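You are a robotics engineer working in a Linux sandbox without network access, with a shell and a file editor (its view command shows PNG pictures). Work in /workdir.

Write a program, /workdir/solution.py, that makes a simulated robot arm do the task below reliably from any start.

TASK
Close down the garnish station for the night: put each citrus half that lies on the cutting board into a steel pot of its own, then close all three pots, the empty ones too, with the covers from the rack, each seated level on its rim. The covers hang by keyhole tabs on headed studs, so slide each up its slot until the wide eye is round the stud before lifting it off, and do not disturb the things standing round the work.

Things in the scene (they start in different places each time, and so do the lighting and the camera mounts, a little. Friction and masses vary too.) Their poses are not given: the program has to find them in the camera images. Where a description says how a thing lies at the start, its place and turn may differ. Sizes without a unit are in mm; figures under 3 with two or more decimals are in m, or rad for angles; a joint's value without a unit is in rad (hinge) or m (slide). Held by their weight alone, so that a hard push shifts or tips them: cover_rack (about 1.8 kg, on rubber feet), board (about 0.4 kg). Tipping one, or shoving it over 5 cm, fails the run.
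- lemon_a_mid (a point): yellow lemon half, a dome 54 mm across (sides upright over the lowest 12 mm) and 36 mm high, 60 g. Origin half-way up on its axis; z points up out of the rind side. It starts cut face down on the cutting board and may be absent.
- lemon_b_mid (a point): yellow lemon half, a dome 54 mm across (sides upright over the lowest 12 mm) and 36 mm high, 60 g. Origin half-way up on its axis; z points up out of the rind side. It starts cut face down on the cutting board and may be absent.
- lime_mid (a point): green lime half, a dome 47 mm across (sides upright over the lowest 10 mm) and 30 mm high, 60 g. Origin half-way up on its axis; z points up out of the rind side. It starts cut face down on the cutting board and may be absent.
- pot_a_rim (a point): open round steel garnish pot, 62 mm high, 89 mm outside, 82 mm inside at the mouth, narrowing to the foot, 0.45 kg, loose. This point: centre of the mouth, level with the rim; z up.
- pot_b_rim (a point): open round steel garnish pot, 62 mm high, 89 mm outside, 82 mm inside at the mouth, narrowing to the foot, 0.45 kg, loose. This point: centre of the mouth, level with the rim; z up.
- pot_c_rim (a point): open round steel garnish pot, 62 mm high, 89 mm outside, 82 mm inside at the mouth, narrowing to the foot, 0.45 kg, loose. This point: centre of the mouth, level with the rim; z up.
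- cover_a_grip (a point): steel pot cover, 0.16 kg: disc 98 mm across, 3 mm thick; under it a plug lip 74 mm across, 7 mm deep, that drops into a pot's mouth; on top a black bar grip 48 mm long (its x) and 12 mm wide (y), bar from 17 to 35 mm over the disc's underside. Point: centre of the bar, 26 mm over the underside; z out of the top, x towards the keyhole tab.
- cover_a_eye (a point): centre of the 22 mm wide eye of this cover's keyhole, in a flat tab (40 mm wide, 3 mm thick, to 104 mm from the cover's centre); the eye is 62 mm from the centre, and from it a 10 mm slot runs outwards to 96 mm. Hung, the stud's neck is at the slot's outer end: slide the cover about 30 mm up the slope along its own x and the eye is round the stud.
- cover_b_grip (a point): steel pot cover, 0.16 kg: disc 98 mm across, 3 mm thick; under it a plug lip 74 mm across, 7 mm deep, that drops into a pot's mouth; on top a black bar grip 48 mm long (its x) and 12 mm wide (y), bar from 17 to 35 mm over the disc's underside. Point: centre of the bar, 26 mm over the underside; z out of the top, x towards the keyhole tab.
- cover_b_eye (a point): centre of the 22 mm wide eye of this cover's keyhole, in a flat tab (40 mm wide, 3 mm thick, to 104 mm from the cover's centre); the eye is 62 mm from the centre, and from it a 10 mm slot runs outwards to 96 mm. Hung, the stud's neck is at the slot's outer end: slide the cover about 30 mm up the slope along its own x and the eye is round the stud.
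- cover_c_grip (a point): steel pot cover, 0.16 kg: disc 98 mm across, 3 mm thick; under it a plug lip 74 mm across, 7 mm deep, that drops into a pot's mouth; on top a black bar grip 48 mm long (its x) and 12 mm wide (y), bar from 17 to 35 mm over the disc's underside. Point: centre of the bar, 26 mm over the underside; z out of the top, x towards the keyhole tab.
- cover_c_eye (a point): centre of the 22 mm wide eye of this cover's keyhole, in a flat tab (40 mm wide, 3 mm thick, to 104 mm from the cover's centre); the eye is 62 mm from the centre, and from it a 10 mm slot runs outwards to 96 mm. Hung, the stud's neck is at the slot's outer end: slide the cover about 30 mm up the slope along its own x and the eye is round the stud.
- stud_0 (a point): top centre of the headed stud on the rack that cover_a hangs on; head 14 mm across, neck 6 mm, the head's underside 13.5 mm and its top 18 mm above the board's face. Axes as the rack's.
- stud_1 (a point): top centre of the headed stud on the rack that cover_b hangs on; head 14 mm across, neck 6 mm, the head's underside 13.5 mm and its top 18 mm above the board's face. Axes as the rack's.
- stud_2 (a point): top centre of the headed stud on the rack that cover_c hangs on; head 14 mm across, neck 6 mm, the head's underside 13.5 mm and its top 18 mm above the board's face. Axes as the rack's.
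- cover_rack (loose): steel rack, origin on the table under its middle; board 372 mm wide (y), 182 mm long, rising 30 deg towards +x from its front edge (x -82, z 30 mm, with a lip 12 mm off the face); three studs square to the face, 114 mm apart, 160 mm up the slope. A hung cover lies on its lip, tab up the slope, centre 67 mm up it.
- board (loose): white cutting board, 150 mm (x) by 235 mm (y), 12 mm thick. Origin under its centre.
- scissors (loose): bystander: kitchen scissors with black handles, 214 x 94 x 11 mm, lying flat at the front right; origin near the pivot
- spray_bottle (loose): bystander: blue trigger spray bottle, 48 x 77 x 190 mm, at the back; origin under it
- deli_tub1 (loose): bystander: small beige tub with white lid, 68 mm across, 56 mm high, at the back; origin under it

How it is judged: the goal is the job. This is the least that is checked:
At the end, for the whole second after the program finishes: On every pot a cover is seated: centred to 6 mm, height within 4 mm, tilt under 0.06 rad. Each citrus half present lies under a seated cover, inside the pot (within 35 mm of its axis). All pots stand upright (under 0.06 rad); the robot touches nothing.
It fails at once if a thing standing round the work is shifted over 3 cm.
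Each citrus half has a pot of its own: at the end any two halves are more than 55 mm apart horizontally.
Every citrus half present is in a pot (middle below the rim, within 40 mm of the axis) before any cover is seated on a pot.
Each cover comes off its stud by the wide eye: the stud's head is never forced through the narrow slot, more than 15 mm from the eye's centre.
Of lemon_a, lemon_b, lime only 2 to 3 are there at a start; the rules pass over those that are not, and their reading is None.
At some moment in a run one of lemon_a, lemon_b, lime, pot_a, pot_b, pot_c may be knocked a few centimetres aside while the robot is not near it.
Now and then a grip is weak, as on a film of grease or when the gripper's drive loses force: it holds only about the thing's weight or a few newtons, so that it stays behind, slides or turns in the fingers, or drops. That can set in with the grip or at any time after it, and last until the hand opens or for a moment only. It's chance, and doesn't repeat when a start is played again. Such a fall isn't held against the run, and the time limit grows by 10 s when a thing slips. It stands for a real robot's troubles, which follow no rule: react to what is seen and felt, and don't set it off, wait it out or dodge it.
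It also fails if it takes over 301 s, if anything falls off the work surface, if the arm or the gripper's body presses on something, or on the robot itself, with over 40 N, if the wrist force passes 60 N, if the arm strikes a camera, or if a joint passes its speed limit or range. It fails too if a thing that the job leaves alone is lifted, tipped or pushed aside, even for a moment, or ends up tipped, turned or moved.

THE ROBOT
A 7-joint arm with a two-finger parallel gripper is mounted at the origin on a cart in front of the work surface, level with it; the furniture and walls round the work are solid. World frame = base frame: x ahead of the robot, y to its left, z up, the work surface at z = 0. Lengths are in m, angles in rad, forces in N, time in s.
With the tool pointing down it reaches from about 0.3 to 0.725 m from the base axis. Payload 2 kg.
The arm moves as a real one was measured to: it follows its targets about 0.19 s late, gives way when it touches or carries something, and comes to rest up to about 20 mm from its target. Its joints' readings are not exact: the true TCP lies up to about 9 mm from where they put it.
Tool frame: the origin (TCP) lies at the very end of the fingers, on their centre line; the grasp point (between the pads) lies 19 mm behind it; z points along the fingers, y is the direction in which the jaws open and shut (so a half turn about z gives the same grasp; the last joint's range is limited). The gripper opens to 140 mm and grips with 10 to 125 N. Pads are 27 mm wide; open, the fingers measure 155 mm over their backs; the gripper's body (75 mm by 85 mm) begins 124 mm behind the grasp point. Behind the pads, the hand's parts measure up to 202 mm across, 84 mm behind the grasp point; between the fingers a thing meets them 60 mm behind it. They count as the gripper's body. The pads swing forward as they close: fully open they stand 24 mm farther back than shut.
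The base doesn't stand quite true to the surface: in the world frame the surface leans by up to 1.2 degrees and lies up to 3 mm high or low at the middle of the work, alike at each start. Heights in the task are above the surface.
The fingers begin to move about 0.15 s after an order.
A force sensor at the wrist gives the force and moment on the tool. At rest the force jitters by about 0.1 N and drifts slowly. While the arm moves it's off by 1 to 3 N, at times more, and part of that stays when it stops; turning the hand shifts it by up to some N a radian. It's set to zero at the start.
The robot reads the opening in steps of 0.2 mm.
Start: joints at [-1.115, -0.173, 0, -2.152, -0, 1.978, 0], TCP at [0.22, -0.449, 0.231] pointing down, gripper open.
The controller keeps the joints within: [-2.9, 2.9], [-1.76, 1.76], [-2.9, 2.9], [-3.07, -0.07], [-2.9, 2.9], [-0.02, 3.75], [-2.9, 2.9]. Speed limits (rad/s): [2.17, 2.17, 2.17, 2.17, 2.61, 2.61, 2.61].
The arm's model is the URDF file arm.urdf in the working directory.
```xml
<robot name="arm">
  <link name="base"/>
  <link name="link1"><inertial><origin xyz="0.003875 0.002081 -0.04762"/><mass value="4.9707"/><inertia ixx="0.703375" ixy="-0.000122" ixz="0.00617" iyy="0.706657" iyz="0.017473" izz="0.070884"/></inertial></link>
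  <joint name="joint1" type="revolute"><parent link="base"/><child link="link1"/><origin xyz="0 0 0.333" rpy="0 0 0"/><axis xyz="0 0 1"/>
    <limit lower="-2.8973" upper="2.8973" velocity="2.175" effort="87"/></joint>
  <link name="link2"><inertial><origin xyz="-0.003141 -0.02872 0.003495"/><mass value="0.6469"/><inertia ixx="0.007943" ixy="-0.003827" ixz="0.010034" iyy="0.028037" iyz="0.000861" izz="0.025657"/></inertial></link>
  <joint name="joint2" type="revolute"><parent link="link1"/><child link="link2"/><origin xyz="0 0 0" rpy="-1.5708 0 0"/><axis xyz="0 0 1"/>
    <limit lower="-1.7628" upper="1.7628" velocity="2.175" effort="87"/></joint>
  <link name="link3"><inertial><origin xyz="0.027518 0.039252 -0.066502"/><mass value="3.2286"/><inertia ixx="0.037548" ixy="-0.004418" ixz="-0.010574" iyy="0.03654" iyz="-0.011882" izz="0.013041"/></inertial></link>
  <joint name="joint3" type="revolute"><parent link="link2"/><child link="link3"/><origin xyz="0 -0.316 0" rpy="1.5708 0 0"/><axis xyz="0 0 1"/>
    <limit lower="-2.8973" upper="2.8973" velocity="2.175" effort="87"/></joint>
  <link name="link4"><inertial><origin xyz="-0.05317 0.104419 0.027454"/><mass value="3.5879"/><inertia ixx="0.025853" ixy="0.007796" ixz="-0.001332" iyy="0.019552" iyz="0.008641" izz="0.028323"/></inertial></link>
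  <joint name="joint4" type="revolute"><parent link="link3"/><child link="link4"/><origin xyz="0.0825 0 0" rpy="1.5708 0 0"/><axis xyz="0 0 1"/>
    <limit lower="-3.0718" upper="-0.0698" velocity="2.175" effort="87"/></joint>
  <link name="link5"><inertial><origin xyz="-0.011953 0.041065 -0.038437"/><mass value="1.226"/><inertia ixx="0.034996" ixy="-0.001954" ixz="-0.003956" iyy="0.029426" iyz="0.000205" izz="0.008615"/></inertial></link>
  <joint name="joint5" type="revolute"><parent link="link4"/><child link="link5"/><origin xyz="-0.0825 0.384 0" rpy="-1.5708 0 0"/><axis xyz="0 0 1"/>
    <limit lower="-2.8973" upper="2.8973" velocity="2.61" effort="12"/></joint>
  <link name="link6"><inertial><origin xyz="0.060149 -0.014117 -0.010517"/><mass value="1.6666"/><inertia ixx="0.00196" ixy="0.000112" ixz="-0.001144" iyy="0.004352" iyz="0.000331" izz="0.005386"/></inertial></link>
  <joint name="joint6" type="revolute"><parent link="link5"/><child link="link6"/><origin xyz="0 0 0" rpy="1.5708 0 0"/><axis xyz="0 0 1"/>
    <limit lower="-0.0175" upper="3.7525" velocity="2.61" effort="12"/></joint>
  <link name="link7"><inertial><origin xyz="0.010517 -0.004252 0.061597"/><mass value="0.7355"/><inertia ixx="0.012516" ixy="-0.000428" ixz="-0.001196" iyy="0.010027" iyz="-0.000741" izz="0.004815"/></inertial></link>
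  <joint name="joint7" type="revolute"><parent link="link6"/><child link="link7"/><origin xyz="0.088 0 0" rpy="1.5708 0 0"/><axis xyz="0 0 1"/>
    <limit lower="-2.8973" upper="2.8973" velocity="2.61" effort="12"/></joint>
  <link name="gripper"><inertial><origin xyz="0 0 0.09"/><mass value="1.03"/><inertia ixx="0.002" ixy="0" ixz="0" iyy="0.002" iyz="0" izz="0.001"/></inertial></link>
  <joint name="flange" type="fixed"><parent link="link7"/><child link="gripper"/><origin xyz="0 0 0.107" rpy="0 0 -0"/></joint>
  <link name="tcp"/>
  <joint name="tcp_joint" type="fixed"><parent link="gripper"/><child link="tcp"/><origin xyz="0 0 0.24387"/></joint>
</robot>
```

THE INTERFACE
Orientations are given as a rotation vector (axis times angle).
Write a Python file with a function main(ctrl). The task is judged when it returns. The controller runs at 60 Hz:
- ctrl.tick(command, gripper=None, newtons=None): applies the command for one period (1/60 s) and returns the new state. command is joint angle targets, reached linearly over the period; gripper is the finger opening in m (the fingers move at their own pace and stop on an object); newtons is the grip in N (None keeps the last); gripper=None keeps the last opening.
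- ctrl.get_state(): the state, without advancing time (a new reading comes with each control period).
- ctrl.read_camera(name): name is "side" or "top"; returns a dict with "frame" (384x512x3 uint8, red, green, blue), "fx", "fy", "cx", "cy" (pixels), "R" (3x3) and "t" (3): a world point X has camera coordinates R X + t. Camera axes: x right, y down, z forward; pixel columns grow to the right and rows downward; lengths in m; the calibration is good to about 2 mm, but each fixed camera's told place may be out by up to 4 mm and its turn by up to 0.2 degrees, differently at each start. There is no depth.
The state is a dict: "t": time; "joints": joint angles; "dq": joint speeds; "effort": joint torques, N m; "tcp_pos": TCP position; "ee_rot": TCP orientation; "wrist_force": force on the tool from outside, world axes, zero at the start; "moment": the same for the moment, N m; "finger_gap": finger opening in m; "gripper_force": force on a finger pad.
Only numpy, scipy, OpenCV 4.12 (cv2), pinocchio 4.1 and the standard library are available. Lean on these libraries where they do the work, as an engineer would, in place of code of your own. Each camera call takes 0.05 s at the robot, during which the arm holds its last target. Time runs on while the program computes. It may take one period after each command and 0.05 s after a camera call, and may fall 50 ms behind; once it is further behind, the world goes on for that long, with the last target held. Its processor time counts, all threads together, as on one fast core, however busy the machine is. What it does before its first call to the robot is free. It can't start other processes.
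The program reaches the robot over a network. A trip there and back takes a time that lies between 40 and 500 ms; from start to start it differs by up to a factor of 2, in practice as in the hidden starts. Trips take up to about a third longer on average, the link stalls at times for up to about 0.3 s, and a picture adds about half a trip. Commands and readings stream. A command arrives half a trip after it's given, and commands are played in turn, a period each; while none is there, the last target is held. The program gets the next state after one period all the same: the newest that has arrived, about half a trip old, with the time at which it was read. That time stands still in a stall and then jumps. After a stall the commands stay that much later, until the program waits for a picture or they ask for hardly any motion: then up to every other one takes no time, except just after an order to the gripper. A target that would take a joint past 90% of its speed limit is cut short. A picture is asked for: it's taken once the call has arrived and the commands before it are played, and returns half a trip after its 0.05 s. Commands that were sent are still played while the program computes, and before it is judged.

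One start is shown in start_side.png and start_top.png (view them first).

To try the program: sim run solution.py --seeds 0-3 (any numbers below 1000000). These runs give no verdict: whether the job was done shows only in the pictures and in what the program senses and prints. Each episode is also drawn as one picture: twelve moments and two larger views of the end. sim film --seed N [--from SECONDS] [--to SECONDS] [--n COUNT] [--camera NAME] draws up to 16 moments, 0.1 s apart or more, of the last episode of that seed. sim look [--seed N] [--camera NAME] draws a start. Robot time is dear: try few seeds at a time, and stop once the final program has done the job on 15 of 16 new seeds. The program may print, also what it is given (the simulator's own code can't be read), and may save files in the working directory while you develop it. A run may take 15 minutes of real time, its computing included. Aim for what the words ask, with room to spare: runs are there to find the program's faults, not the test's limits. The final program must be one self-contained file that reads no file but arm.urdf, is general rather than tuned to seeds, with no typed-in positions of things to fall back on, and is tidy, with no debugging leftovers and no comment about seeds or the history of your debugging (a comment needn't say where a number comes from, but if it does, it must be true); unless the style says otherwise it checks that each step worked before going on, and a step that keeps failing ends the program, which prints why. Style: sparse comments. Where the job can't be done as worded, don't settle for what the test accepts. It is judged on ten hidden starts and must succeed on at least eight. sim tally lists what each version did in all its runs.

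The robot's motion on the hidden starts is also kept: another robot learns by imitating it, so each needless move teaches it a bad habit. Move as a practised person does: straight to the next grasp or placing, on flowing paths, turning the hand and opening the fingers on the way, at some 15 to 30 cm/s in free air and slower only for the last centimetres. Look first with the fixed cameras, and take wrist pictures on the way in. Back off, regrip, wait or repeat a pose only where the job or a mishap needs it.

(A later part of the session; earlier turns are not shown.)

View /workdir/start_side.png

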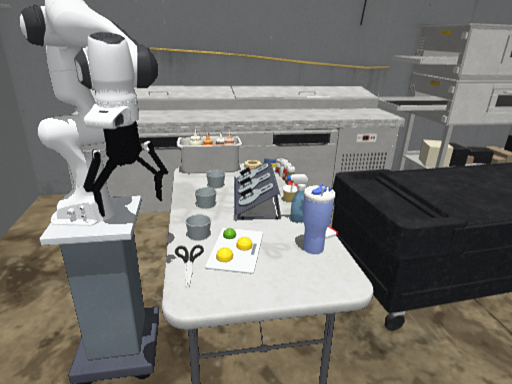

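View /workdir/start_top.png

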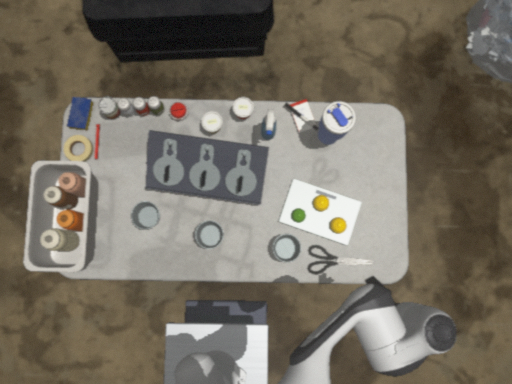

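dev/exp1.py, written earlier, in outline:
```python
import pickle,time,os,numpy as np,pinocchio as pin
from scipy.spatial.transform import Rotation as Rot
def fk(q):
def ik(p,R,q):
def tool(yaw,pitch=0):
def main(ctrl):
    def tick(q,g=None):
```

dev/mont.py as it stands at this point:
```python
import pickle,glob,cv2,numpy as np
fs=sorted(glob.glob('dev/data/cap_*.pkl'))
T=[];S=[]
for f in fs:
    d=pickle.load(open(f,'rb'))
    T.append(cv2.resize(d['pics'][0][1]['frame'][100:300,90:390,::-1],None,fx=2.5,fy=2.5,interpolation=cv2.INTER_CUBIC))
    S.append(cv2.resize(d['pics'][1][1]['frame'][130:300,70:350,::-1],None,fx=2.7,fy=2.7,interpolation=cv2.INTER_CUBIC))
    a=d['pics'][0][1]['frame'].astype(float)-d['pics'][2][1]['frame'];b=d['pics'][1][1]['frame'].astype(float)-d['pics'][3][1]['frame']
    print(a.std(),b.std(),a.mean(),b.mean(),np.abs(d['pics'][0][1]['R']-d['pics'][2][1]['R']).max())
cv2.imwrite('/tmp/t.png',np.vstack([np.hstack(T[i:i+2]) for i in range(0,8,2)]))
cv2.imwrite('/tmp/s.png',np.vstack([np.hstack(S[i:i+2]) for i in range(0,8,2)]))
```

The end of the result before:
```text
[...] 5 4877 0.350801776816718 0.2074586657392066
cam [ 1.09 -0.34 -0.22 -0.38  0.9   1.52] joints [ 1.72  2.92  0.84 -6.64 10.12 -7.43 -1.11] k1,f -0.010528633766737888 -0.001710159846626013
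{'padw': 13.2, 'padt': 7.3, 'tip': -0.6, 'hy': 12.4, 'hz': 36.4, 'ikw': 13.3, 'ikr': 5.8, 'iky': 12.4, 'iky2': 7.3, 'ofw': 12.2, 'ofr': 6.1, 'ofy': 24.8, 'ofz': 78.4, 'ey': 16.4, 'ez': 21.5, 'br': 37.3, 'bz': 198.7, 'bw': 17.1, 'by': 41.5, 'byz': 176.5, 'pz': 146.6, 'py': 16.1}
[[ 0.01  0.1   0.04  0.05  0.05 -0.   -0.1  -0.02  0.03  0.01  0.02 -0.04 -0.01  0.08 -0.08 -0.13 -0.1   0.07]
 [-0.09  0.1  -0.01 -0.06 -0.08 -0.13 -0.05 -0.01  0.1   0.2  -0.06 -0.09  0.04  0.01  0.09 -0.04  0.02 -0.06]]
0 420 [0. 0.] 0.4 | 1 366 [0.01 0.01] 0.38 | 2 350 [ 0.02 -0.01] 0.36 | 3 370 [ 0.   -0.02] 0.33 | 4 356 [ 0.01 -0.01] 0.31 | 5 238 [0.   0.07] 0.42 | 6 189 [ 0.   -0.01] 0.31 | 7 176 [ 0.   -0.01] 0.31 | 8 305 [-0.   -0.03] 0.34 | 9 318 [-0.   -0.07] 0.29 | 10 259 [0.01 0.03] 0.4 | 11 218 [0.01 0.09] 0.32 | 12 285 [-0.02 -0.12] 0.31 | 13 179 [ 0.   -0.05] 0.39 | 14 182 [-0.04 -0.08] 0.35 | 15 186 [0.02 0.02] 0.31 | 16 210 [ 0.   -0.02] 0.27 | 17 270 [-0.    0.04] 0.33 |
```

```bash
cd /workdir; cat > dev/id3.py <<'E'
import pickle,glob,numpy as np,sys
sys.path.insert(0,'dev')
from exp1 import *
from scipy.ndimage import gaussian_filter1d as gf
np.set_printoptions(precision=3,suppress=True,linewidth=170)
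d=pickle.load(open(sorted(glob.glob('dev/data/exp1_*.pkl'))[-1],'rb'))
L=d['log'];qc=np.array([l[0] for l in L]);q=np.array([l[2]['joints'] for l in L]);i=np.arange(len(q))
Kq=np.diag([40,30,50,25,35,25,10.]);Kx=np.diag([400]*3+[15]*3);Dq=np.diag([4,6,5,5,3,2,1.]);Dx=np.diag([37]*3+[2]*3)
ok=np.zeros(len(q),bool);ok[20:1400]=1;ok[1660:]=1
v=np.gradient(gf(q,1.2,axis=0),axis=0)*60;a=np.gradient(v,axis=0)*60
Js=np.array([pin.computeFrameJacobian(M,D,x,F,pin.LOCAL_WORLD_ALIGNED).copy() for x in q])
FG=M.getFrameId('gripper');Jf=np.array([pin.computeFrameJacobian(M,D,x,FG,pin.LOCAL_WORLD_ALIGNED).copy() for x in q])
g=np.array([pin.computeGeneralizedGravity(M,D,x).copy() for x in q]);rn=np.array([pin.rnea(M,D,*z).copy() for z in zip(q,v,a)])-g
for dl in (7.5,8,8.5,9):
  e=np.array([np.interp(i-dl,i,qc[:,j]) for j in range(7)]).T-q
  u=np.array([(Kq+J.T@Kx@J)@x-(Dq+J.T@Dx@J)@w for J,x,w in zip(Js,e,v)])-rn
  A=[];b=[];jj=[]
  for j in range(7):
    m=ok&(np.abs(v[:,j])>.012);E=np.eye(7)[j]
    A.append(np.c_[np.outer(np.sign(v[m,j]),E),np.outer(v[m,j],E),np.outer(a[m,j],E),np.outer(np.ones(m.sum()),E),Js[m,2,j],Jf[m,2,j],g[m,j]]);b.append(u[m,j]);jj+=[j]*m.sum()
  A=np.vstack(A);b=np.concatenate(b);x=np.linalg.solve(A.T@A+.02*np.eye(A.shape[1]),A.T@b);r=A@x-b;jj=np.array(jj)
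  print(dl,r.std(),np.array([r[jj==j].std() for j in range(7)]));print(x[:28].reshape(4,7),x[28:])
for al in (30,20,15,10):
  for p,yaw in (([.57,.15,.075],-.25),([.52,-.1,.075],.25),([.6,0,.09],0),([.52,.2,.075],-.25)):
    qq=np.array([0,.2,0,-2.3,0,2.4,0.])
    for s in np.linspace(0,1,30): qq=ik(np.array(p),tool(yaw,np.radians(al)*s),qq)
    print(al,qq)
E
python3 dev/id3.py
```

```text
7.5 0.3518711487025612 [0.26  0.278   nan 0.507 0.062 0.579 0.025]
[[ 0.783  1.015  0.     0.54   0.794  0.702  0.362]
 [ 1.686 -1.596  0.     4.266  0.729  1.89   0.452]
 [ 0.228 -0.034  0.     0.706  0.14  -0.118  0.065]
 [-0.031 -3.71   0.     3.906  0.022  1.47  -0.025]] [  8.428 -16.743   0.111]
8 0.3143130305945569 [0.236 0.232   nan 0.45  0.071 0.526 0.009]
[[ 0.676  1.005  0.     0.573  0.773  0.739  0.365]
 [ 0.874 -1.8    0.     3.636  0.524  1.131  0.264]
 [ 0.08  -0.067  0.     0.61   0.108 -0.163  0.038]
 [-0.004 -3.241  0.     3.425  0.002  1.348 -0.022]] [  7.972 -14.065   0.089]
8.5 0.28859185838145823 [0.229 0.21    nan 0.415 0.087 0.475 0.037]
[[ 0.57   0.994  0.     0.607  0.752  0.776  0.369]
 [ 0.046 -2.002  0.     2.997  0.316  0.369  0.073]
 [-0.052 -0.098  0.     0.52   0.079 -0.201  0.013]
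 [ 0.022 -2.782  0.     2.954 -0.018  1.229 -0.019]] [  7.509 -11.417   0.066]
9 0.2778299279114135 [0.238 0.221   nan 0.407 0.106 0.426 0.067]
[[ 0.464  0.983  0.     0.64   0.731  0.813  0.373]
 [-0.782 -2.205  0.     2.359  0.108 -0.393 -0.117]
 [-0.185 -0.128  0.     0.43   0.05  -0.239 -0.011]
 [ 0.048 -2.322  0.     2.482 -0.038  1.109 -0.016]] [ 7.045 -8.768  0.044]
30 [ 0.285  0.061  0.    -2.47  -1.055  2.844  1.51 ]
30 [-0.179 -0.091  0.    -2.659  1.17   2.914 -1.538]
30 [-0.     0.027  0.    -2.612 -0.     3.163  0.   ]
30 [ 0.44  -0.005  0.    -2.536 -1.055  2.767  1.644]
20 [ 0.3    0.084  0.    -2.4   -0.479  2.743  0.97 ]
20 [-0.218 -0.075  0.    -2.608  0.494  2.81  -0.914]
20 [-0.     0.051  0.    -2.438 -0.     2.837  0.   ]
20 [ 0.429  0.016  0.    -2.475 -0.54   2.711  1.147]
15 [ 0.3    0.111  0.    -2.329 -0.289  2.647  0.791]
15 [-0.226 -0.048  0.    -2.54   0.287  2.71  -0.724]
15 [-0.     0.086  0.    -2.337 -0.     2.685  0.   ]
15 [ 0.423  0.039  0.    -2.416 -0.34   2.637  0.956]
10 [ 0.291  0.149  0.    -2.243 -0.158  2.536  0.665]
10 [-0.221 -0.01   0.    -2.456  0.153  2.597 -0.595]
10 [-0.     0.133  0.    -2.229 -0.     2.536  0.   ]
10 [ 0.409  0.073  0.    -2.342 -0.19   2.545  0.81 ]
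numpy/_core/_methods.py:222: RuntimeWarning: Degrees of freedom <= 0 for slice
  ret = _var(a, axis=axis, dtype=dtype, out=out, ddof=ddof,
numpy/_core/_methods.py:180: RuntimeWarning: invalid value encountered in divide
  arrmean = um.true_divide(arrmean, div, out=arrmean,
numpy/_core/_methods.py:214: RuntimeWarning: invalid value encountered in scalar divide
  ret = ret.dtype.type(ret / rcount)
```

```bash
cd /workdir; sed -i 's/in zip(Js,e,v)/in zip(Jf,e,v)/; /^for al in/,$d' dev/id3.py; python3 dev/id3.py 2>/dev/null;  sed -i 's/,g\[m,j\]\])/])/' dev/id3.py;python3 dev/id3.py 2>/dev/null
```

```text
7.5 0.047220882911502025 [0.066 0.08    nan 0.03  0.022 0.02  0.025]
[[ 0.752  0.941  0.     0.828  0.85   0.612  0.362]
 [ 2.045  2.154  0.     1.333  0.689  0.804  0.452]
 [ 0.273  0.374  0.     0.152  0.082  0.043  0.065]
 [ 0.045 -0.473  0.     0.065  0.094  0.157 -0.025]] [ 1.951  1.766 -0.009]
8 0.05101616949726086 [0.085 0.084   nan 0.025 0.016 0.029 0.009]
[[ 0.671  0.942  0.     0.833  0.812  0.623  0.365]
 [ 1.215  1.688  0.     0.991  0.491  0.419  0.264]
 [ 0.123  0.291  0.     0.094  0.053  0.01   0.038]
 [ 0.047 -0.184  0.    -0.226  0.059  0.078 -0.022]] [ 1.575  3.555 -0.023]
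8.5 0.07683903771854135 [0.127 0.106   nan 0.061 0.049 0.044 0.037]
[[ 0.591  0.942  0.     0.839  0.775  0.635  0.369]
 [ 0.37   1.218  0.     0.642  0.29   0.032  0.074]
 [-0.012  0.213  0.     0.039  0.029 -0.018  0.013]
 [ 0.049  0.094  0.    -0.506  0.023  0.002 -0.019]] [ 1.202  5.296 -0.037]
9 0.11003237282053215 [0.178 0.138   nan 0.102 0.083 0.061 0.067]
[[ 0.51   0.942  0.     0.844  0.739  0.646  0.373]
 [-0.475  0.749  0.     0.293  0.089 -0.356 -0.117]
 [-0.147  0.134  0.    -0.016  0.004 -0.047 -0.011]
 [ 0.051  0.372  0.    -0.787 -0.013 -0.074 -0.016]] [ 0.828  7.036 -0.051]
7.5 0.04744876768672024 [0.066 0.081   nan 0.03  0.024 0.021 0.025]
[[ 0.752  0.943  0.     0.831  0.85   0.61   0.362]
 [ 2.045  2.133  0.     1.337  0.689  0.809  0.452]
 [ 0.273  0.366  0.     0.151  0.086  0.041  0.065]
 [ 0.045 -0.658  0.     0.245  0.092  0.213 -0.025]] [2.113 0.737]
8 0.05235907843513833 [0.085 0.086   nan 0.028 0.009 0.033 0.009]
[[ 0.671  0.946  0.     0.841  0.813  0.617  0.365]
 [ 1.215  1.633  0.     1.     0.49   0.431  0.264]
 [ 0.123  0.27   0.     0.09   0.063  0.003  0.038]
 [ 0.047 -0.668  0.     0.243  0.054  0.224 -0.022]] [1.996 0.873]
8.5 0.07908119778705024 [0.127 0.112   nan 0.065 0.038 0.049 0.037]
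[[ 0.591  0.949  0.     0.851  0.777  0.625  0.369]
 [ 0.37   1.131  0.     0.657  0.288  0.05   0.074]
 [-0.012  0.179  0.     0.033  0.045 -0.03   0.013]
 [ 0.049 -0.678  0.     0.242  0.015  0.235 -0.019]] [1.873 1.015]
9 0.11297398266928953 [0.178 0.148   nan 0.106 0.068 0.066 0.067]
[[ 0.51   0.952  0.     0.861  0.741  0.633  0.373]
 [-0.475  0.629  0.     0.314  0.086 -0.33  -0.117]
 [-0.147  0.088  0.    -0.024  0.026 -0.063 -0.011]
 [ 0.051 -0.688  0.     0.24  -0.024  0.246 -0.016]] [1.75  1.156]
```

```bash
cd /workdir; cat > dev/p1.py <<'E'
"""Close down the garnish station: citrus halves into the pots, then the covers on top.

One Kalman filter holds the poses of all things together with the errors of the cameras, the
joint readings and the table's lean. Each picture refines it by matching model outlines to edges.
"""
import itertools
from collections import namedtuple

import cv2
import numpy as np
import pinocchio as pin
from scipy.ndimage import convolve1d
from scipy.spatial import cKDTree

cv2.setNumThreads(1)

MM = 1e-3
DT = 1 / 60
X, Y, Z = np.eye(3)

POT_HEIGHT, POT_RADIUS, MOUTH_RADIUS = 62 * MM, 44.5 * MM, 41 * MM
BOARD_THICKNESS = 12 * MM
CITRUS_SIZES = {"lemon": (27 * MM, 12 * MM, 36 * MM), "lime": (23.5 * MM, 10 * MM, 30 * MM)}
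BAR_CENTRE, BAR_WIDTH = np.array([0, 0, 26 * MM]), 12 * MM
EYE_X, LIP_DEPTH, COVER_WEIGHT = 62 * MM, 7 * MM, 1.6
STUD_X, STUD_SPACING, HUNG_X = 160 * MM, 114 * MM, 67 * MM


class Failure(Exception):
    """A step that cannot be completed."""


# ---------------------------------------------------------------- geometry

def pose(position=(0, 0, 0), yaw=0.0, pitch=0.0, roll=0.0):
    return pin.SE3(pin.rpy.rpyToMatrix(roll, pitch, yaw), np.array(position, float))


def placed(frame, points):
    return points @ frame.rotation.T + frame.translation


def shifted(frame, offset):
    return pin.SE3(frame.rotation, frame.translation + offset)


def yaw_of(frame):
    return np.arctan2(frame.rotation[1, 0], frame.rotation[0, 0])


def wrapped(angle):
    return (angle + np.pi) % (2 * np.pi) - np.pi


def grid(*axes):
    return np.stack(np.meshgrid(*axes, indexing="ij"), -1).reshape(-1, len(axes))


def ring(radius, z, count=32):
    angle = np.arange(count) * 2 * np.pi / count
    return np.c_[radius * np.cos(angle), radius * np.sin(angle), np.full(count, z)]


def box_mm(xs, ys, zs):
    return grid(xs, ys, zs) * MM


def dome(radius, upright, height):
    rings = [ring(radius * np.cos(a), upright + (height - upright) * np.sin(a), 20)
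             for a in np.linspace(0, 1.4, 6)]
    return np.vstack([ring(radius, 0, 20)] + rings)


# Solids are convex, given by their corners. A cover's origin is the middle of its underside.
RACK_FACE = pose((-82 * MM, 0, 30 * MM), pitch=-np.pi / 6)
RACK_BOARD = box_mm((0, 182), (-186, 186), (0,))
POT = np.r_[ring(POT_RADIUS, POT_HEIGHT), ring(37 * MM, 0)]
PLATE = [ring(49 * MM, 3 * MM, 48),
         np.array([(x, s * y, 3) for x, y in ((30, 20), (98, 20), (104, 14)) for s in (-1, 1)]) * MM]
EYE = [ring(11 * MM, 3 * MM, 16) + EYE_X * X]
BAR = [box_mm((-24, 24), (-6, 6), (17, 35))]
POSTS = [box_mm((x - 4, x + 4), (-6, 6), (3, 17)) for x in (-20, 20)]
LIP = [np.r_[ring(37 * MM, 0), ring(37 * MM, -LIP_DEPTH)]]
WRIST = np.r_[ring(48 * MM, -236 * MM, 12), ring(55 * MM, -420 * MM, 12)]
WRIST_CAP = [ring(30 * MM, -430 * MM)]


def pad_setback(gap):
    """How far the finger tips stand behind the TCP at this opening."""
    return 0.09986 - np.sqrt(0.1 ** 2 - (gap / 2 - 5.36 * MM) ** 2)


def hand_solids(gap):
    """The black parts of the gripper in the tool frame."""
    def slab(corners, half_width):
        corners = np.asarray(corners, float)
        return np.vstack([np.insert(corners, 0, x, 1) for x in (-half_width, half_width)]) * MM

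    def link(start, end, half_width):
        octagon = ring(6, 0, 8)[:, :2]
        return slab(np.r_[start + octagon, end + octagon], half_width)

    y, z = gap / 2 / MM, -pad_setback(gap) / MM
    swing = np.arcsin((y - 5.36) / 100) + 0.022
    elbow = (30.6 + 16.5 * np.sin(swing) + 21.5 * np.cos(swing),
             -178.4 + 16.5 * np.cos(swing) - 21.5 * np.sin(swing))
    heel, knuckle = (y + 7.4, z - 72), (y + 24.8, z - 78.5)
    finger = [slab(grid((y, y + 7.3), (z - 0.5, z - 65)), 13.3),
              slab(grid((y + 4, y + 12.4), (z - 36.5, z - 75)), 13.3),
              link(heel, knuckle, 12.2), link((12.5, -171.9), heel, 13.3), link(elbow, knuckle, 12.2)]
    palm = slab([(s * a, b) for s in (-1, 1)
                 for a, b in ((36, -200), (41.5, -176.6), (16.2, -146.6))], 17.1)
    barrel = np.r_[ring(37.3, -244, 24), ring(37.3, -199, 24)] * MM
    return finger + [part * (1, -1, 1) for part in finger] + [palm, barrel]


class Kinematics:
    def __init__(self):
        self.model = pin.buildModelFromUrdf("arm.urdf")
        self.data = self.model.createData()
        self.tcp, self.flange = self.model.getFrameId("tcp"), self.model.getFrameId("gripper")

    def forward(self, q):
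        pin.framesForwardKinematics(self.model, self.data, q)
        return self.data.oMf[self.tcp].copy()

    def jacobian(self, q, frame=None, axes=pin.LOCAL_WORLD_ALIGNED):
        return pin.computeFrameJacobian(self.model, self.data, q, frame or self.tcp, axes)

    def inverse(self, target, q, steps=2):
        """Newton steps from q; the third joint stays where it is."""
        free = [0, 1, 3, 4, 5, 6]
        q = q.copy()
        for _ in range(steps):
            now = self.forward(q)
            error = np.r_[target.translation - now.translation,
                          pin.log3(target.rotation @ now.rotation.T)]
            jac = self.jacobian(q)[:, free]
            q[free] += np.linalg.solve(jac.T @ jac + 1e-6 * np.eye(6), jac.T @ error)
        return q

    def arm_solids(self, q):
        """Generous hulls round the links above the hand, in the world frame."""
        tool = self.forward(q)
        joints = [self.data.oMi[i] for i in (2, 4, 5, 7)]
        ball = np.vstack([ring(np.cos(a), np.sin(a), 10) for a in (-1.1, -0.4, 0.4, 1.1)])
        hulls = [np.r_[a.translation + ra * ball, b.translation + rb * ball] for a, b, ra, rb in
                 zip(joints, joints[1:], (0.11, 0.11, 0.09), (0.11, 0.1, 0.065))]
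        handle = box_mm((0, 95), (-42, 42), (-290, -245)) @ pose(yaw=np.pi / 4).rotation.T
        return hulls + [placed(tool, WRIST), placed(tool, handle)]


# ---------------------------------------------------------------- estimation

class Filter:
    """Kalman filter over small corrections to all its members."""

    def __init__(self):
        self.cov = np.zeros((0, 0))
        self.members = []

    def enrol(self, member, size):
        start = len(self.cov)
        self.cov = np.pad(self.cov, (0, size))
        self.members.append(member)
        return slice(start, start + size)

    def reset(self, slots, sigma):
        self.cov[slots, :] = self.cov[:, slots] = 0
        self.cov[slots, slots] = np.diag(np.square(sigma))

    def update(self, jac, prior, information, pull):
        """Fuse a measurement of the twist jac @ state, given in information form."""
        gain = self.cov @ jac.T @ np.linalg.inv(np.eye(6) + information @ prior)
        step = gain @ pull
        self.cov -= gain @ information @ jac @ self.cov
        self.cov = (self.cov + self.cov.T) / 2
        for member in self.members:
            member.correct(step[member.slots])


class Frame:
    """An uncertain pose relative to a parent; sigma is per axis of its own twist."""

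    def __init__(self, kalman, parent, local, sigma):
        self.kalman, self.slots = kalman, kalman.enrol(self, 6)
        self.attach(parent, local, sigma)

    def attach(self, parent, local, sigma):
        self.parent, self.local = parent, local
        self.kalman.reset(self.slots, sigma)

    def loosen(self, sigma, parent=None):
        parent = parent or self.parent
        self.attach(parent, parent.pose.inverse() * self.pose, sigma)

    @property
    def pose(self):
        return self.parent.pose * self.local if self.parent else self.local

    @property
    def position(self):
        return self.pose.translation.copy()

    def jacobian(self):
        jac = self.parent.jacobian() if self.parent else np.zeros((6, len(self.kalman.cov)))
        jac[:, self.slots] += self.pose.action
        return jac

    def relative_jacobian(self, other):
        return self.pose.actionInverse @ (self.jacobian() - other.jacobian())

    def spread(self, other):
        """Largest standard deviation of this frame's place as seen from the other."""
        jac = self.relative_jacobian(other)[:3]
        return np.sqrt(np.linalg.eigvalsh(jac @ self.kalman.cov @ jac.T)[-1])

    def correct(self, step):
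        self.local = self.local * pin.exp6(step)


class Hand(Frame):
    """The true tool frame: the joint readings plus their unknown offsets."""

    def __init__(self, kalman, kinematics):
        self.kalman, self.kinematics = kalman, kinematics
        self.slots = kalman.enrol(self, 7)
        kalman.reset(self.slots, np.full(7, 0.007))
        self.offsets, self.readings, self.gap = np.zeros(7), np.zeros(7), 0.0

    @property
    def pose(self):
        return self.kinematics.forward(self.readings + self.offsets)

    def jacobian(self):
        jac = np.zeros((6, len(self.kalman.cov)))
        jac[:, self.slots] = self.kinematics.jacobian(self.readings + self.offsets, axes=pin.WORLD)
        return jac

    def correct(self, step):
        self.offsets = self.offsets + step

    def solids(self):
        return hand_solids(self.gap)

    def outline(self, view, at):
        if view.name == "top":
            return view.trace(at, WRIST_CAP, DARK)
        black = view.trace(at, self.solids(), BLACK)
        return pick(black, black.points[:, 2] > -0.225)


# ---------------------------------------------------------------- edges

DARK, BRIGHT, EITHER, BLACK, RIDGE, COLOURED = range(6)
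Outline = namedtuple("Outline", "points tangents kinds")
Match = namedtuple("Match", "information pull twist share count")


def pick(outline, keep):
    return Outline(*(field[keep] for field in outline))


def joined(*outlines):
    return Outline(*(np.concatenate(fields) for fields in zip(*outlines)))


class View:
    """One picture and the camera that took it."""

    def __init__(self, name, shot, camera):
        self.name, self.camera = name, camera
        self.focal = np.array([shot["fx"], shot["fy"]])
        self.centre = np.array([shot["cx"], shot["cy"]])
        self.rgb = np.asarray(shot["frame"], np.float32)
        self.grey = cv2.cvtColor(self.rgb, cv2.COLOR_RGB2GRAY)
        self.citrus = self.rgb[..., 1] - self.rgb[..., 2]
        self.blockers = []

    def in_camera(self, points):
        return placed(self.camera.pose.inverse(), points)

    def project(self, points):
        local = self.in_camera(points)
        return local[..., :2] / local[..., 2:] * self.focal + self.centre

    def at_height(self, pixels, z):
        eye = self.camera.pose
        flat = (np.asarray(pixels, float) - self.centre) / self.focal
        rays = np.insert(flat, 2, 1, -1) @ eye.rotation.T
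        return eye.translation + rays * (z - eye.translation[2]) / rays[..., 2:]

    def hull(self, corners):
        """Corner order, outward edge normals and edge offsets of a solid's image."""
        pixels = self.project(corners)
        order = cv2.convexHull(pixels.astype(np.float32), returnPoints=False)[:, 0]
        edges = pixels[np.roll(order, -1)] - pixels[order]
        lengths = np.linalg.norm(edges, axis=1) + 1e-9
        normals = edges[:, ::-1] * (1, -1) / lengths[:, None]
        return order, lengths, normals, np.sum(normals * pixels[order], 1)

    def trace(self, at, solids, kind):
        """Points a pixel apart on the silhouette of a union of solids."""
        hulls = [self.hull(placed(at, solid)) for solid in solids]
        points, tangents, outward, owner = [], [], [], []
        for index, (solid, (order, lengths, normals, _)) in enumerate(zip(solids, hulls)):
            run = np.r_[0, np.cumsum(lengths)]
            stops = np.arange(0.5, run[-1])
            edge = np.searchsorted(run, stops) - 1
            step = ((solid[np.roll(order, -1)] - solid[order]) / lengths[:, None])[edge]
            points.append(solid[order[edge]] + step * (stops - run[edge])[:, None])
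            tangents.append(step)
            outward.append(normals[edge])
            owner.append(np.full(len(edge), index))
        points, tangents, outward, owner = map(np.concatenate, (points, tangents, outward, owner))
        probes = self.project(placed(at, points)) + outward * np.array([0.3, 2.2])[:, None, None]
        keep = np.ones(len(points), bool)
        for index, (_, _, normals, offsets) in enumerate(hulls):
            keep &= (owner == index) | ((probes @ normals.T - offsets).max(-1) > 0).all(0)
        return pick(Outline(points, tangents, np.full(len(points), kind)), keep)

    def block(self, owner, solids):
        for solid in solids:
            self.blockers.append((owner, self.in_camera(solid.mean(0))[2], *self.hull(solid)[2:]))

    def in_sight(self, points, owner, margin=1.5):
        """Which world points are not hidden by something nearer than them."""
        pixels, depth = self.project(points), self.in_camera(points)[:, 2]
        clear = np.all((pixels > 3) & (pixels < np.array(self.grey.shape[::-1]) - 4), 1)
        for other, other_depth, normals, offsets in self.blockers:
            if other is not owner:
                clear &= (depth < other_depth - 0.01) | ((pixels @ normals.T - offsets).max(1) > margin)
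        return clear

    def image_of(self, points, tangents):
        pixels = self.project(points)
        along = self.project(points + tangents) - pixels
        return pixels, along[..., ::-1] * (1, -1) / (np.linalg.norm(along, axis=-1)[..., None] + 1e-9)

    def response(self, pixels, normals, kinds):
        """Strength of the expected kind of edge at each pixel; arrays are (trials, points)."""
        image = self.citrus if COLOURED in kinds else self.grey

        def sample(offset):
            where = (pixels + offset * normals).astype(np.float32)
            return cv2.remap(image, where, None, cv2.INTER_LINEAR, borderMode=cv2.BORDER_REPLICATE)

        inner, outer = sample(-0.75), sample(0.75)
        rise = outer - inner
        result = np.where(kinds == EITHER, np.abs(rise),
                          np.where((kinds == BRIGHT) | (kinds == COLOURED), -rise, rise))
        if BLACK in kinds:
            dark = np.clip((70 - sample(-1.5)) / 25, 0, 1)
            result = np.where(kinds == BLACK, rise * dark, result)
        if RIDGE in kinds:
            ridge = 2 * (sample(0) - np.maximum(sample(-1.25), sample(1.25)))
            result = np.where(kinds == RIDGE, ridge, result)
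        return result

    def support(self, outline, rotations, positions):
        """Summed edge evidence for the outline at each of many trial poses."""
        turned = np.swapaxes(rotations, -1, -2)
        pixels, normals = self.image_of(outline.points @ turned + positions[:, None],
                                        outline.tangents @ turned)
        return np.tanh(self.response(pixels, normals, outline.kinds) / 30).sum(1)

    def match(self, outline, at, prior):
        """Robust fit of the outline's twist to the edges near it."""
        points = placed(at, outline.points)
        pixels, normals = self.image_of(points, outline.tangents @ at.rotation.T)
        motions = np.concatenate([np.broadcast_to(np.eye(3)[:, None], (3, len(points), 3)),
                                  np.cross(np.eye(3)[:, None], outline.points)]) @ at.rotation.T
        flow = np.moveaxis(self.project(points + 1e-5 * motions) - pixels, 0, -1) / 1e-5
        rows = np.einsum("nk,nkj->nj", normals, flow)

        mean_flow = flow.mean(0)
        image_cov = mean_flow @ prior @ mean_flow.T
        reach = np.clip(np.ceil(3 * np.sqrt(np.diag(image_cov))), 1, 7)
        shifts = grid(*(np.arange(-r, r + 1) for r in reach))
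        scores = np.tanh(self.response(pixels + shifts[:, None], normals, outline.kinds) / 30).mean(1)
        scores -= 0.01 * np.sum(shifts @ np.linalg.inv(image_cov + 0.25 * np.eye(2)) * shifts, 1)
        twist = prior @ mean_flow.T @ np.linalg.solve(image_cov + 0.01 * np.eye(2), shifts[scores.argmax()])

        for window in (2.0, 1.5, 1.25):
            offsets = np.arange(-window, window + 0.01, 0.25)[:, None]
            strength = self.response(pixels + flow @ twist + offsets[..., None] * normals,
                                     normals, outline.kinds)
            best, peak = strength.argmax(0), strength.max(0)
            crest = np.clip(strength - 0.6 * peak, 0, None) * (np.abs(offsets - offsets[best, 0]) < 1.1)
            found = rows @ twist + (crest * offsets).sum(0) / (crest.sum(0) + 1e-9)
            trust = np.clip((peak - 8) / 20, 0, 1) * (best > 0) * (best < len(offsets) - 1)
            for _ in range(3):
                miss = found - rows @ twist
                weighted = rows.T * trust / (1 + (miss / 0.5) ** 2) / 0.7 ** 2
                information, pull = weighted @ rows, weighted @ found
                twist = prior @ np.linalg.solve(np.eye(6) + information @ prior, pull)
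        agreeing = np.sum(trust * (np.abs(miss) < 0.7))
        return Match(information, pull, twist, agreeing / len(points), agreeing)


# ---------------------------------------------------------------- things

class Pot(Frame):
    def __init__(self, *frame):
        super().__init__(*frame)
        self.citrus = self.cover = None

    def solids(self):
        return [POT]

    def outline(self, view, at):
        if view.name == "top":
            return view.trace(at, [ring(MOUTH_RADIUS, POT_HEIGHT)], DARK)
        wall = view.trace(at, [POT - 1.5 * MM * POT * (1, 1, 0) / POT_RADIUS], DARK)
        rim = view.trace(at, [ring((POT_RADIUS + MOUTH_RADIUS) / 2, POT_HEIGHT)], RIDGE)
        return joined(pick(wall, wall.points[:, 2] > 15 * MM), rim)


class Citrus(Frame):
    def __init__(self, kind, *frame):
        super().__init__(*frame)
        self.kind = kind
        self.radius, _, self.height = CITRUS_SIZES[kind]
        self.shape = dome(*CITRUS_SIZES[kind])

    def solids(self):
        return [self.shape]

    def outline(self, view, at):
        return view.trace(at, self.solids(), COLOURED)


class Rack(Frame):
    def solids(self):
        return []

    def outline(self, view, at):
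        board = view.trace(at, [placed(RACK_FACE, RACK_BOARD)], DARK)
        return pick(board, board.points[:, 0] > -0.07)


class Cover(Frame):
    def solids(self):
        return PLATE + BAR

    def outline(self, view, at):
        plate = view.trace(at, PLATE, BRIGHT)
        bar = view.trace(at, BAR + POSTS, BLACK)
        if view.name == "top":
            return joined(plate, bar, view.trace(at, EYE, DARK))
        return joined(plate, bar)
E
cat > dev/t1.py <<'E'
import sys,pickle,glob,time;sys.path.insert(0,'dev')
from p1 import *
np.set_printoptions(precision=2,suppress=True,linewidth=170)
def cam(k,s): return Frame(k,None,pin.SE3(np.array(s['R']),np.array(s['t'])).inverse(),[2.3*MM]*3+[.002]*3)
for f in sorted(glob.glob('dev/data/cap_*.pkl')):
    d=pickle.load(open(f,'rb'));k=Filter();s=d['pics'][0][1];v=View('top',s,cam(k,s))
    g=v.grey;bh=cv2.morphologyEx(g,cv2.MORPH_CLOSE,np.ones((9,9),np.uint8))
    m=((g<.45*bh)&(g<70)).astype(np.uint8);n,lab,st,ce=cv2.connectedComponentsWithStats(m)
    print(f[-12:],[(v.at_height(ce[i],.09)[:2].round(2).tolist(),int(st[i,4]),int(g[lab==i].min())) for i in range(1,n) if 15<st[i,4] and .3<v.at_height(ce[i],.09)[0]<.72 and abs(v.at_height(ce[i],.09)[1])<.45])
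    m=(v.citrus>55).astype(np.uint8);n,lab,st,ce=cv2.connectedComponentsWithStats(m)
    print('   ',[(v.at_height(ce[i],.03)[:2].round(2).tolist(),int(st[i,4]),v.rgb[lab==i].mean(0).astype(int).tolist()) for i in range(1,n) if 25<st[i,4]])
    m=(v.rgb[...,2]-v.rgb[...,0]>25).astype(np.uint8);n,lab,st,ce=cv2.connectedComponentsWithStats(m)
    print('   blue',[(v.at_height(np.argwhere(lab==i)[:,::-1],.05)[:,0].min().round(2),v.at_height(ce[i],.05)[1].round(2)) for i in range(1,n) if 40<st[i,4]])
E
python3 dev/t1.py | sed 's/np.float64//g'
```

```text
38511538.pkl [([0.59, -0.09], 30, 28), ([0.59, 0.13], 32, 22), ([0.6, 0.02], 28, 22), ([0.39, -0.32], 70, 44), ([0.36, -0.32], 70, 48)]
    [([0.7, 0.47], 272, [233, 218, 157]), ([0.62, -0.36], 129, [95, 146, 20]), ([0.57, -0.29], 202, [219, 190, 19]), ([0.56, -0.41], 198, [220, 190, 14]), ([0.47, 0.49], 161, [204, 134, 60])]
   blue [((0.79), (-0.38)), ((0.76), (0.46)), ((0.78), (-0.18)), ((0.73), (-0.33))]
67189420.pkl [([0.61, -0.01], 46, 21), ([0.6, 0.11], 45, 20), ([0.59, 0.22], 49, 20), ([0.45, -0.16], 19, 65), ([0.37, -0.28], 88, 33), ([0.34, -0.28], 82, 40)]
    [([0.7, 0.47], 258, [209, 187, 128]), ([0.59, -0.32], 205, [206, 171, 15]), ([0.55, -0.39], 209, [205, 170, 16]), ([0.52, -0.28], 132, [85, 131, 13]), ([0.47, 0.48], 271, [182, 111, 39])]
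   blue [((0.76), (0.46)), ((0.78), (-0.38)), ((0.76), (-0.15))]
03438238.pkl [([0.58, 0.15], 54, 24), ([0.57, 0.04], 51, 25), ([0.56, -0.08], 45, 28), ([0.41, -0.29], 75, 38), ([0.38, -0.29], 72, 50)]
    [([0.7, 0.46], 172, [221, 204, 147]), ([0.58, -0.28], 202, [217, 184, 17]), ([0.54, -0.38], 206, [217, 185, 18]), ([0.47, 0.49], 175, [200, 131, 61])]
   blue [((0.77), (0.46)), ((0.78), (-0.38)), ((0.72), (-0.34)), ((0.74), (-0.15))]
26753310.pkl [([0.63, 0.05], 49, 19), ([0.6, -0.06], 42, 27), ([0.58, 0.06], 22, 58), ([0.56, -0.17], 34, 32), ([0.55, -0.05], 23, 59), ([0.52, -0.16], 20, 60), ([0.37, -0.19], 75, 39), ([0.33, -0.18], 77, 50)]
    [([0.49, -0.39], 126, [87, 136, 18]), ([0.47, 0.47], 195, [188, 119, 51]), ([0.45, -0.33], 195, [213, 180, 15]), ([0.41, -0.46], 200, [212, 179, 15])]
   blue [((0.76), (0.45)), ((0.78), (-0.38)), ((0.76), (-0.19)), ((0.72), (-0.34))]
19080418.pkl [([0.61, 0.09], 35, 24), ([0.62, -0.02], 40, 30), ([0.61, 0.21], 43, 22), ([0.46, 0.38], 436, 46), ([0.57, -0.03], 29, 55), ([0.56, 0.2], 37, 55), ([0.56, 0.09], 38, 57), ([0.43, -0.31], 65, 40), ([0.42, -0.19], 17, 61), ([0.41, -0.32], 35, 43), ([0.38, -0.31], 17, 58)]
    [([0.7, 0.46], 284, [212, 213, 150]), ([0.59, -0.35], 183, [206, 187, 12]), ([0.56, -0.25], 118, [92, 144, 10]), ([0.47, 0.48], 241, [186, 122, 47])]
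   blue [((0.78), (-0.38)), ((0.76), (0.46)), ((0.74), (-0.15))]
62902205.pkl [([0.59, -0.03], 34, 28), ([0.58, 0.09], 42, 28), ([0.57, 0.2], 48, 24), ([0.42, 0.22], 29, 61), ([0.38, -0.32], 83, 40), ([0.35, -0.32], 79, 40)]
    [([0.69, 0.46], 269, [219, 220, 161]), ([0.6, -0.31], 197, [213, 197, 14]), ([0.59, -0.21], 126, [94, 151, 13]), ([0.47, 0.48], 249, [189, 127, 52])]
   blue [((0.77), (-0.38)), ((0.76), (0.46)), ((0.77), (-0.18)), ((0.72), (-0.34))]
87663664.pkl [([0.61, 0.1], 32, 45), ([0.61, -0.02], 26, 48), ([0.6, -0.13], 25, 50)]
    [([0.56, -0.39], 178, [187, 170, 33]), ([0.52, -0.31], 183, [187, 170, 32]), ([0.51, -0.45], 109, [95, 135, 55]), ([0.47, 0.48], 143, [186, 127, 60])]
   blue [((0.76), (0.46)), ((0.78), (-0.38))]
45309556.pkl [([0.62, 0.22], 60, 10), ([0.61, 0.1], 46, 10), ([0.6, -0.01], 45, 17), ([0.57, 0.21], 43, 48), ([0.56, 0.1], 24, 51), ([0.55, -0.01], 29, 49), ([0.46, 0.01], 36, 62), ([0.41, 0.27], 111, 55), ([0.42, -0.18], 33, 60), ([0.41, -0.27], 95, 37), ([0.37, -0.26], 89, 40)]
    [([0.59, -0.31], 190, [190, 163, 8]), ([0.54, -0.25], 189, [192, 165, 10]), ([0.53, -0.38], 121, [77, 124, 9]), ([0.47, 0.48], 168, [185, 120, 52])]
   blue [((0.76), (0.46)), ((0.79), (-0.38)), ((0.78), (-0.17))]
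```

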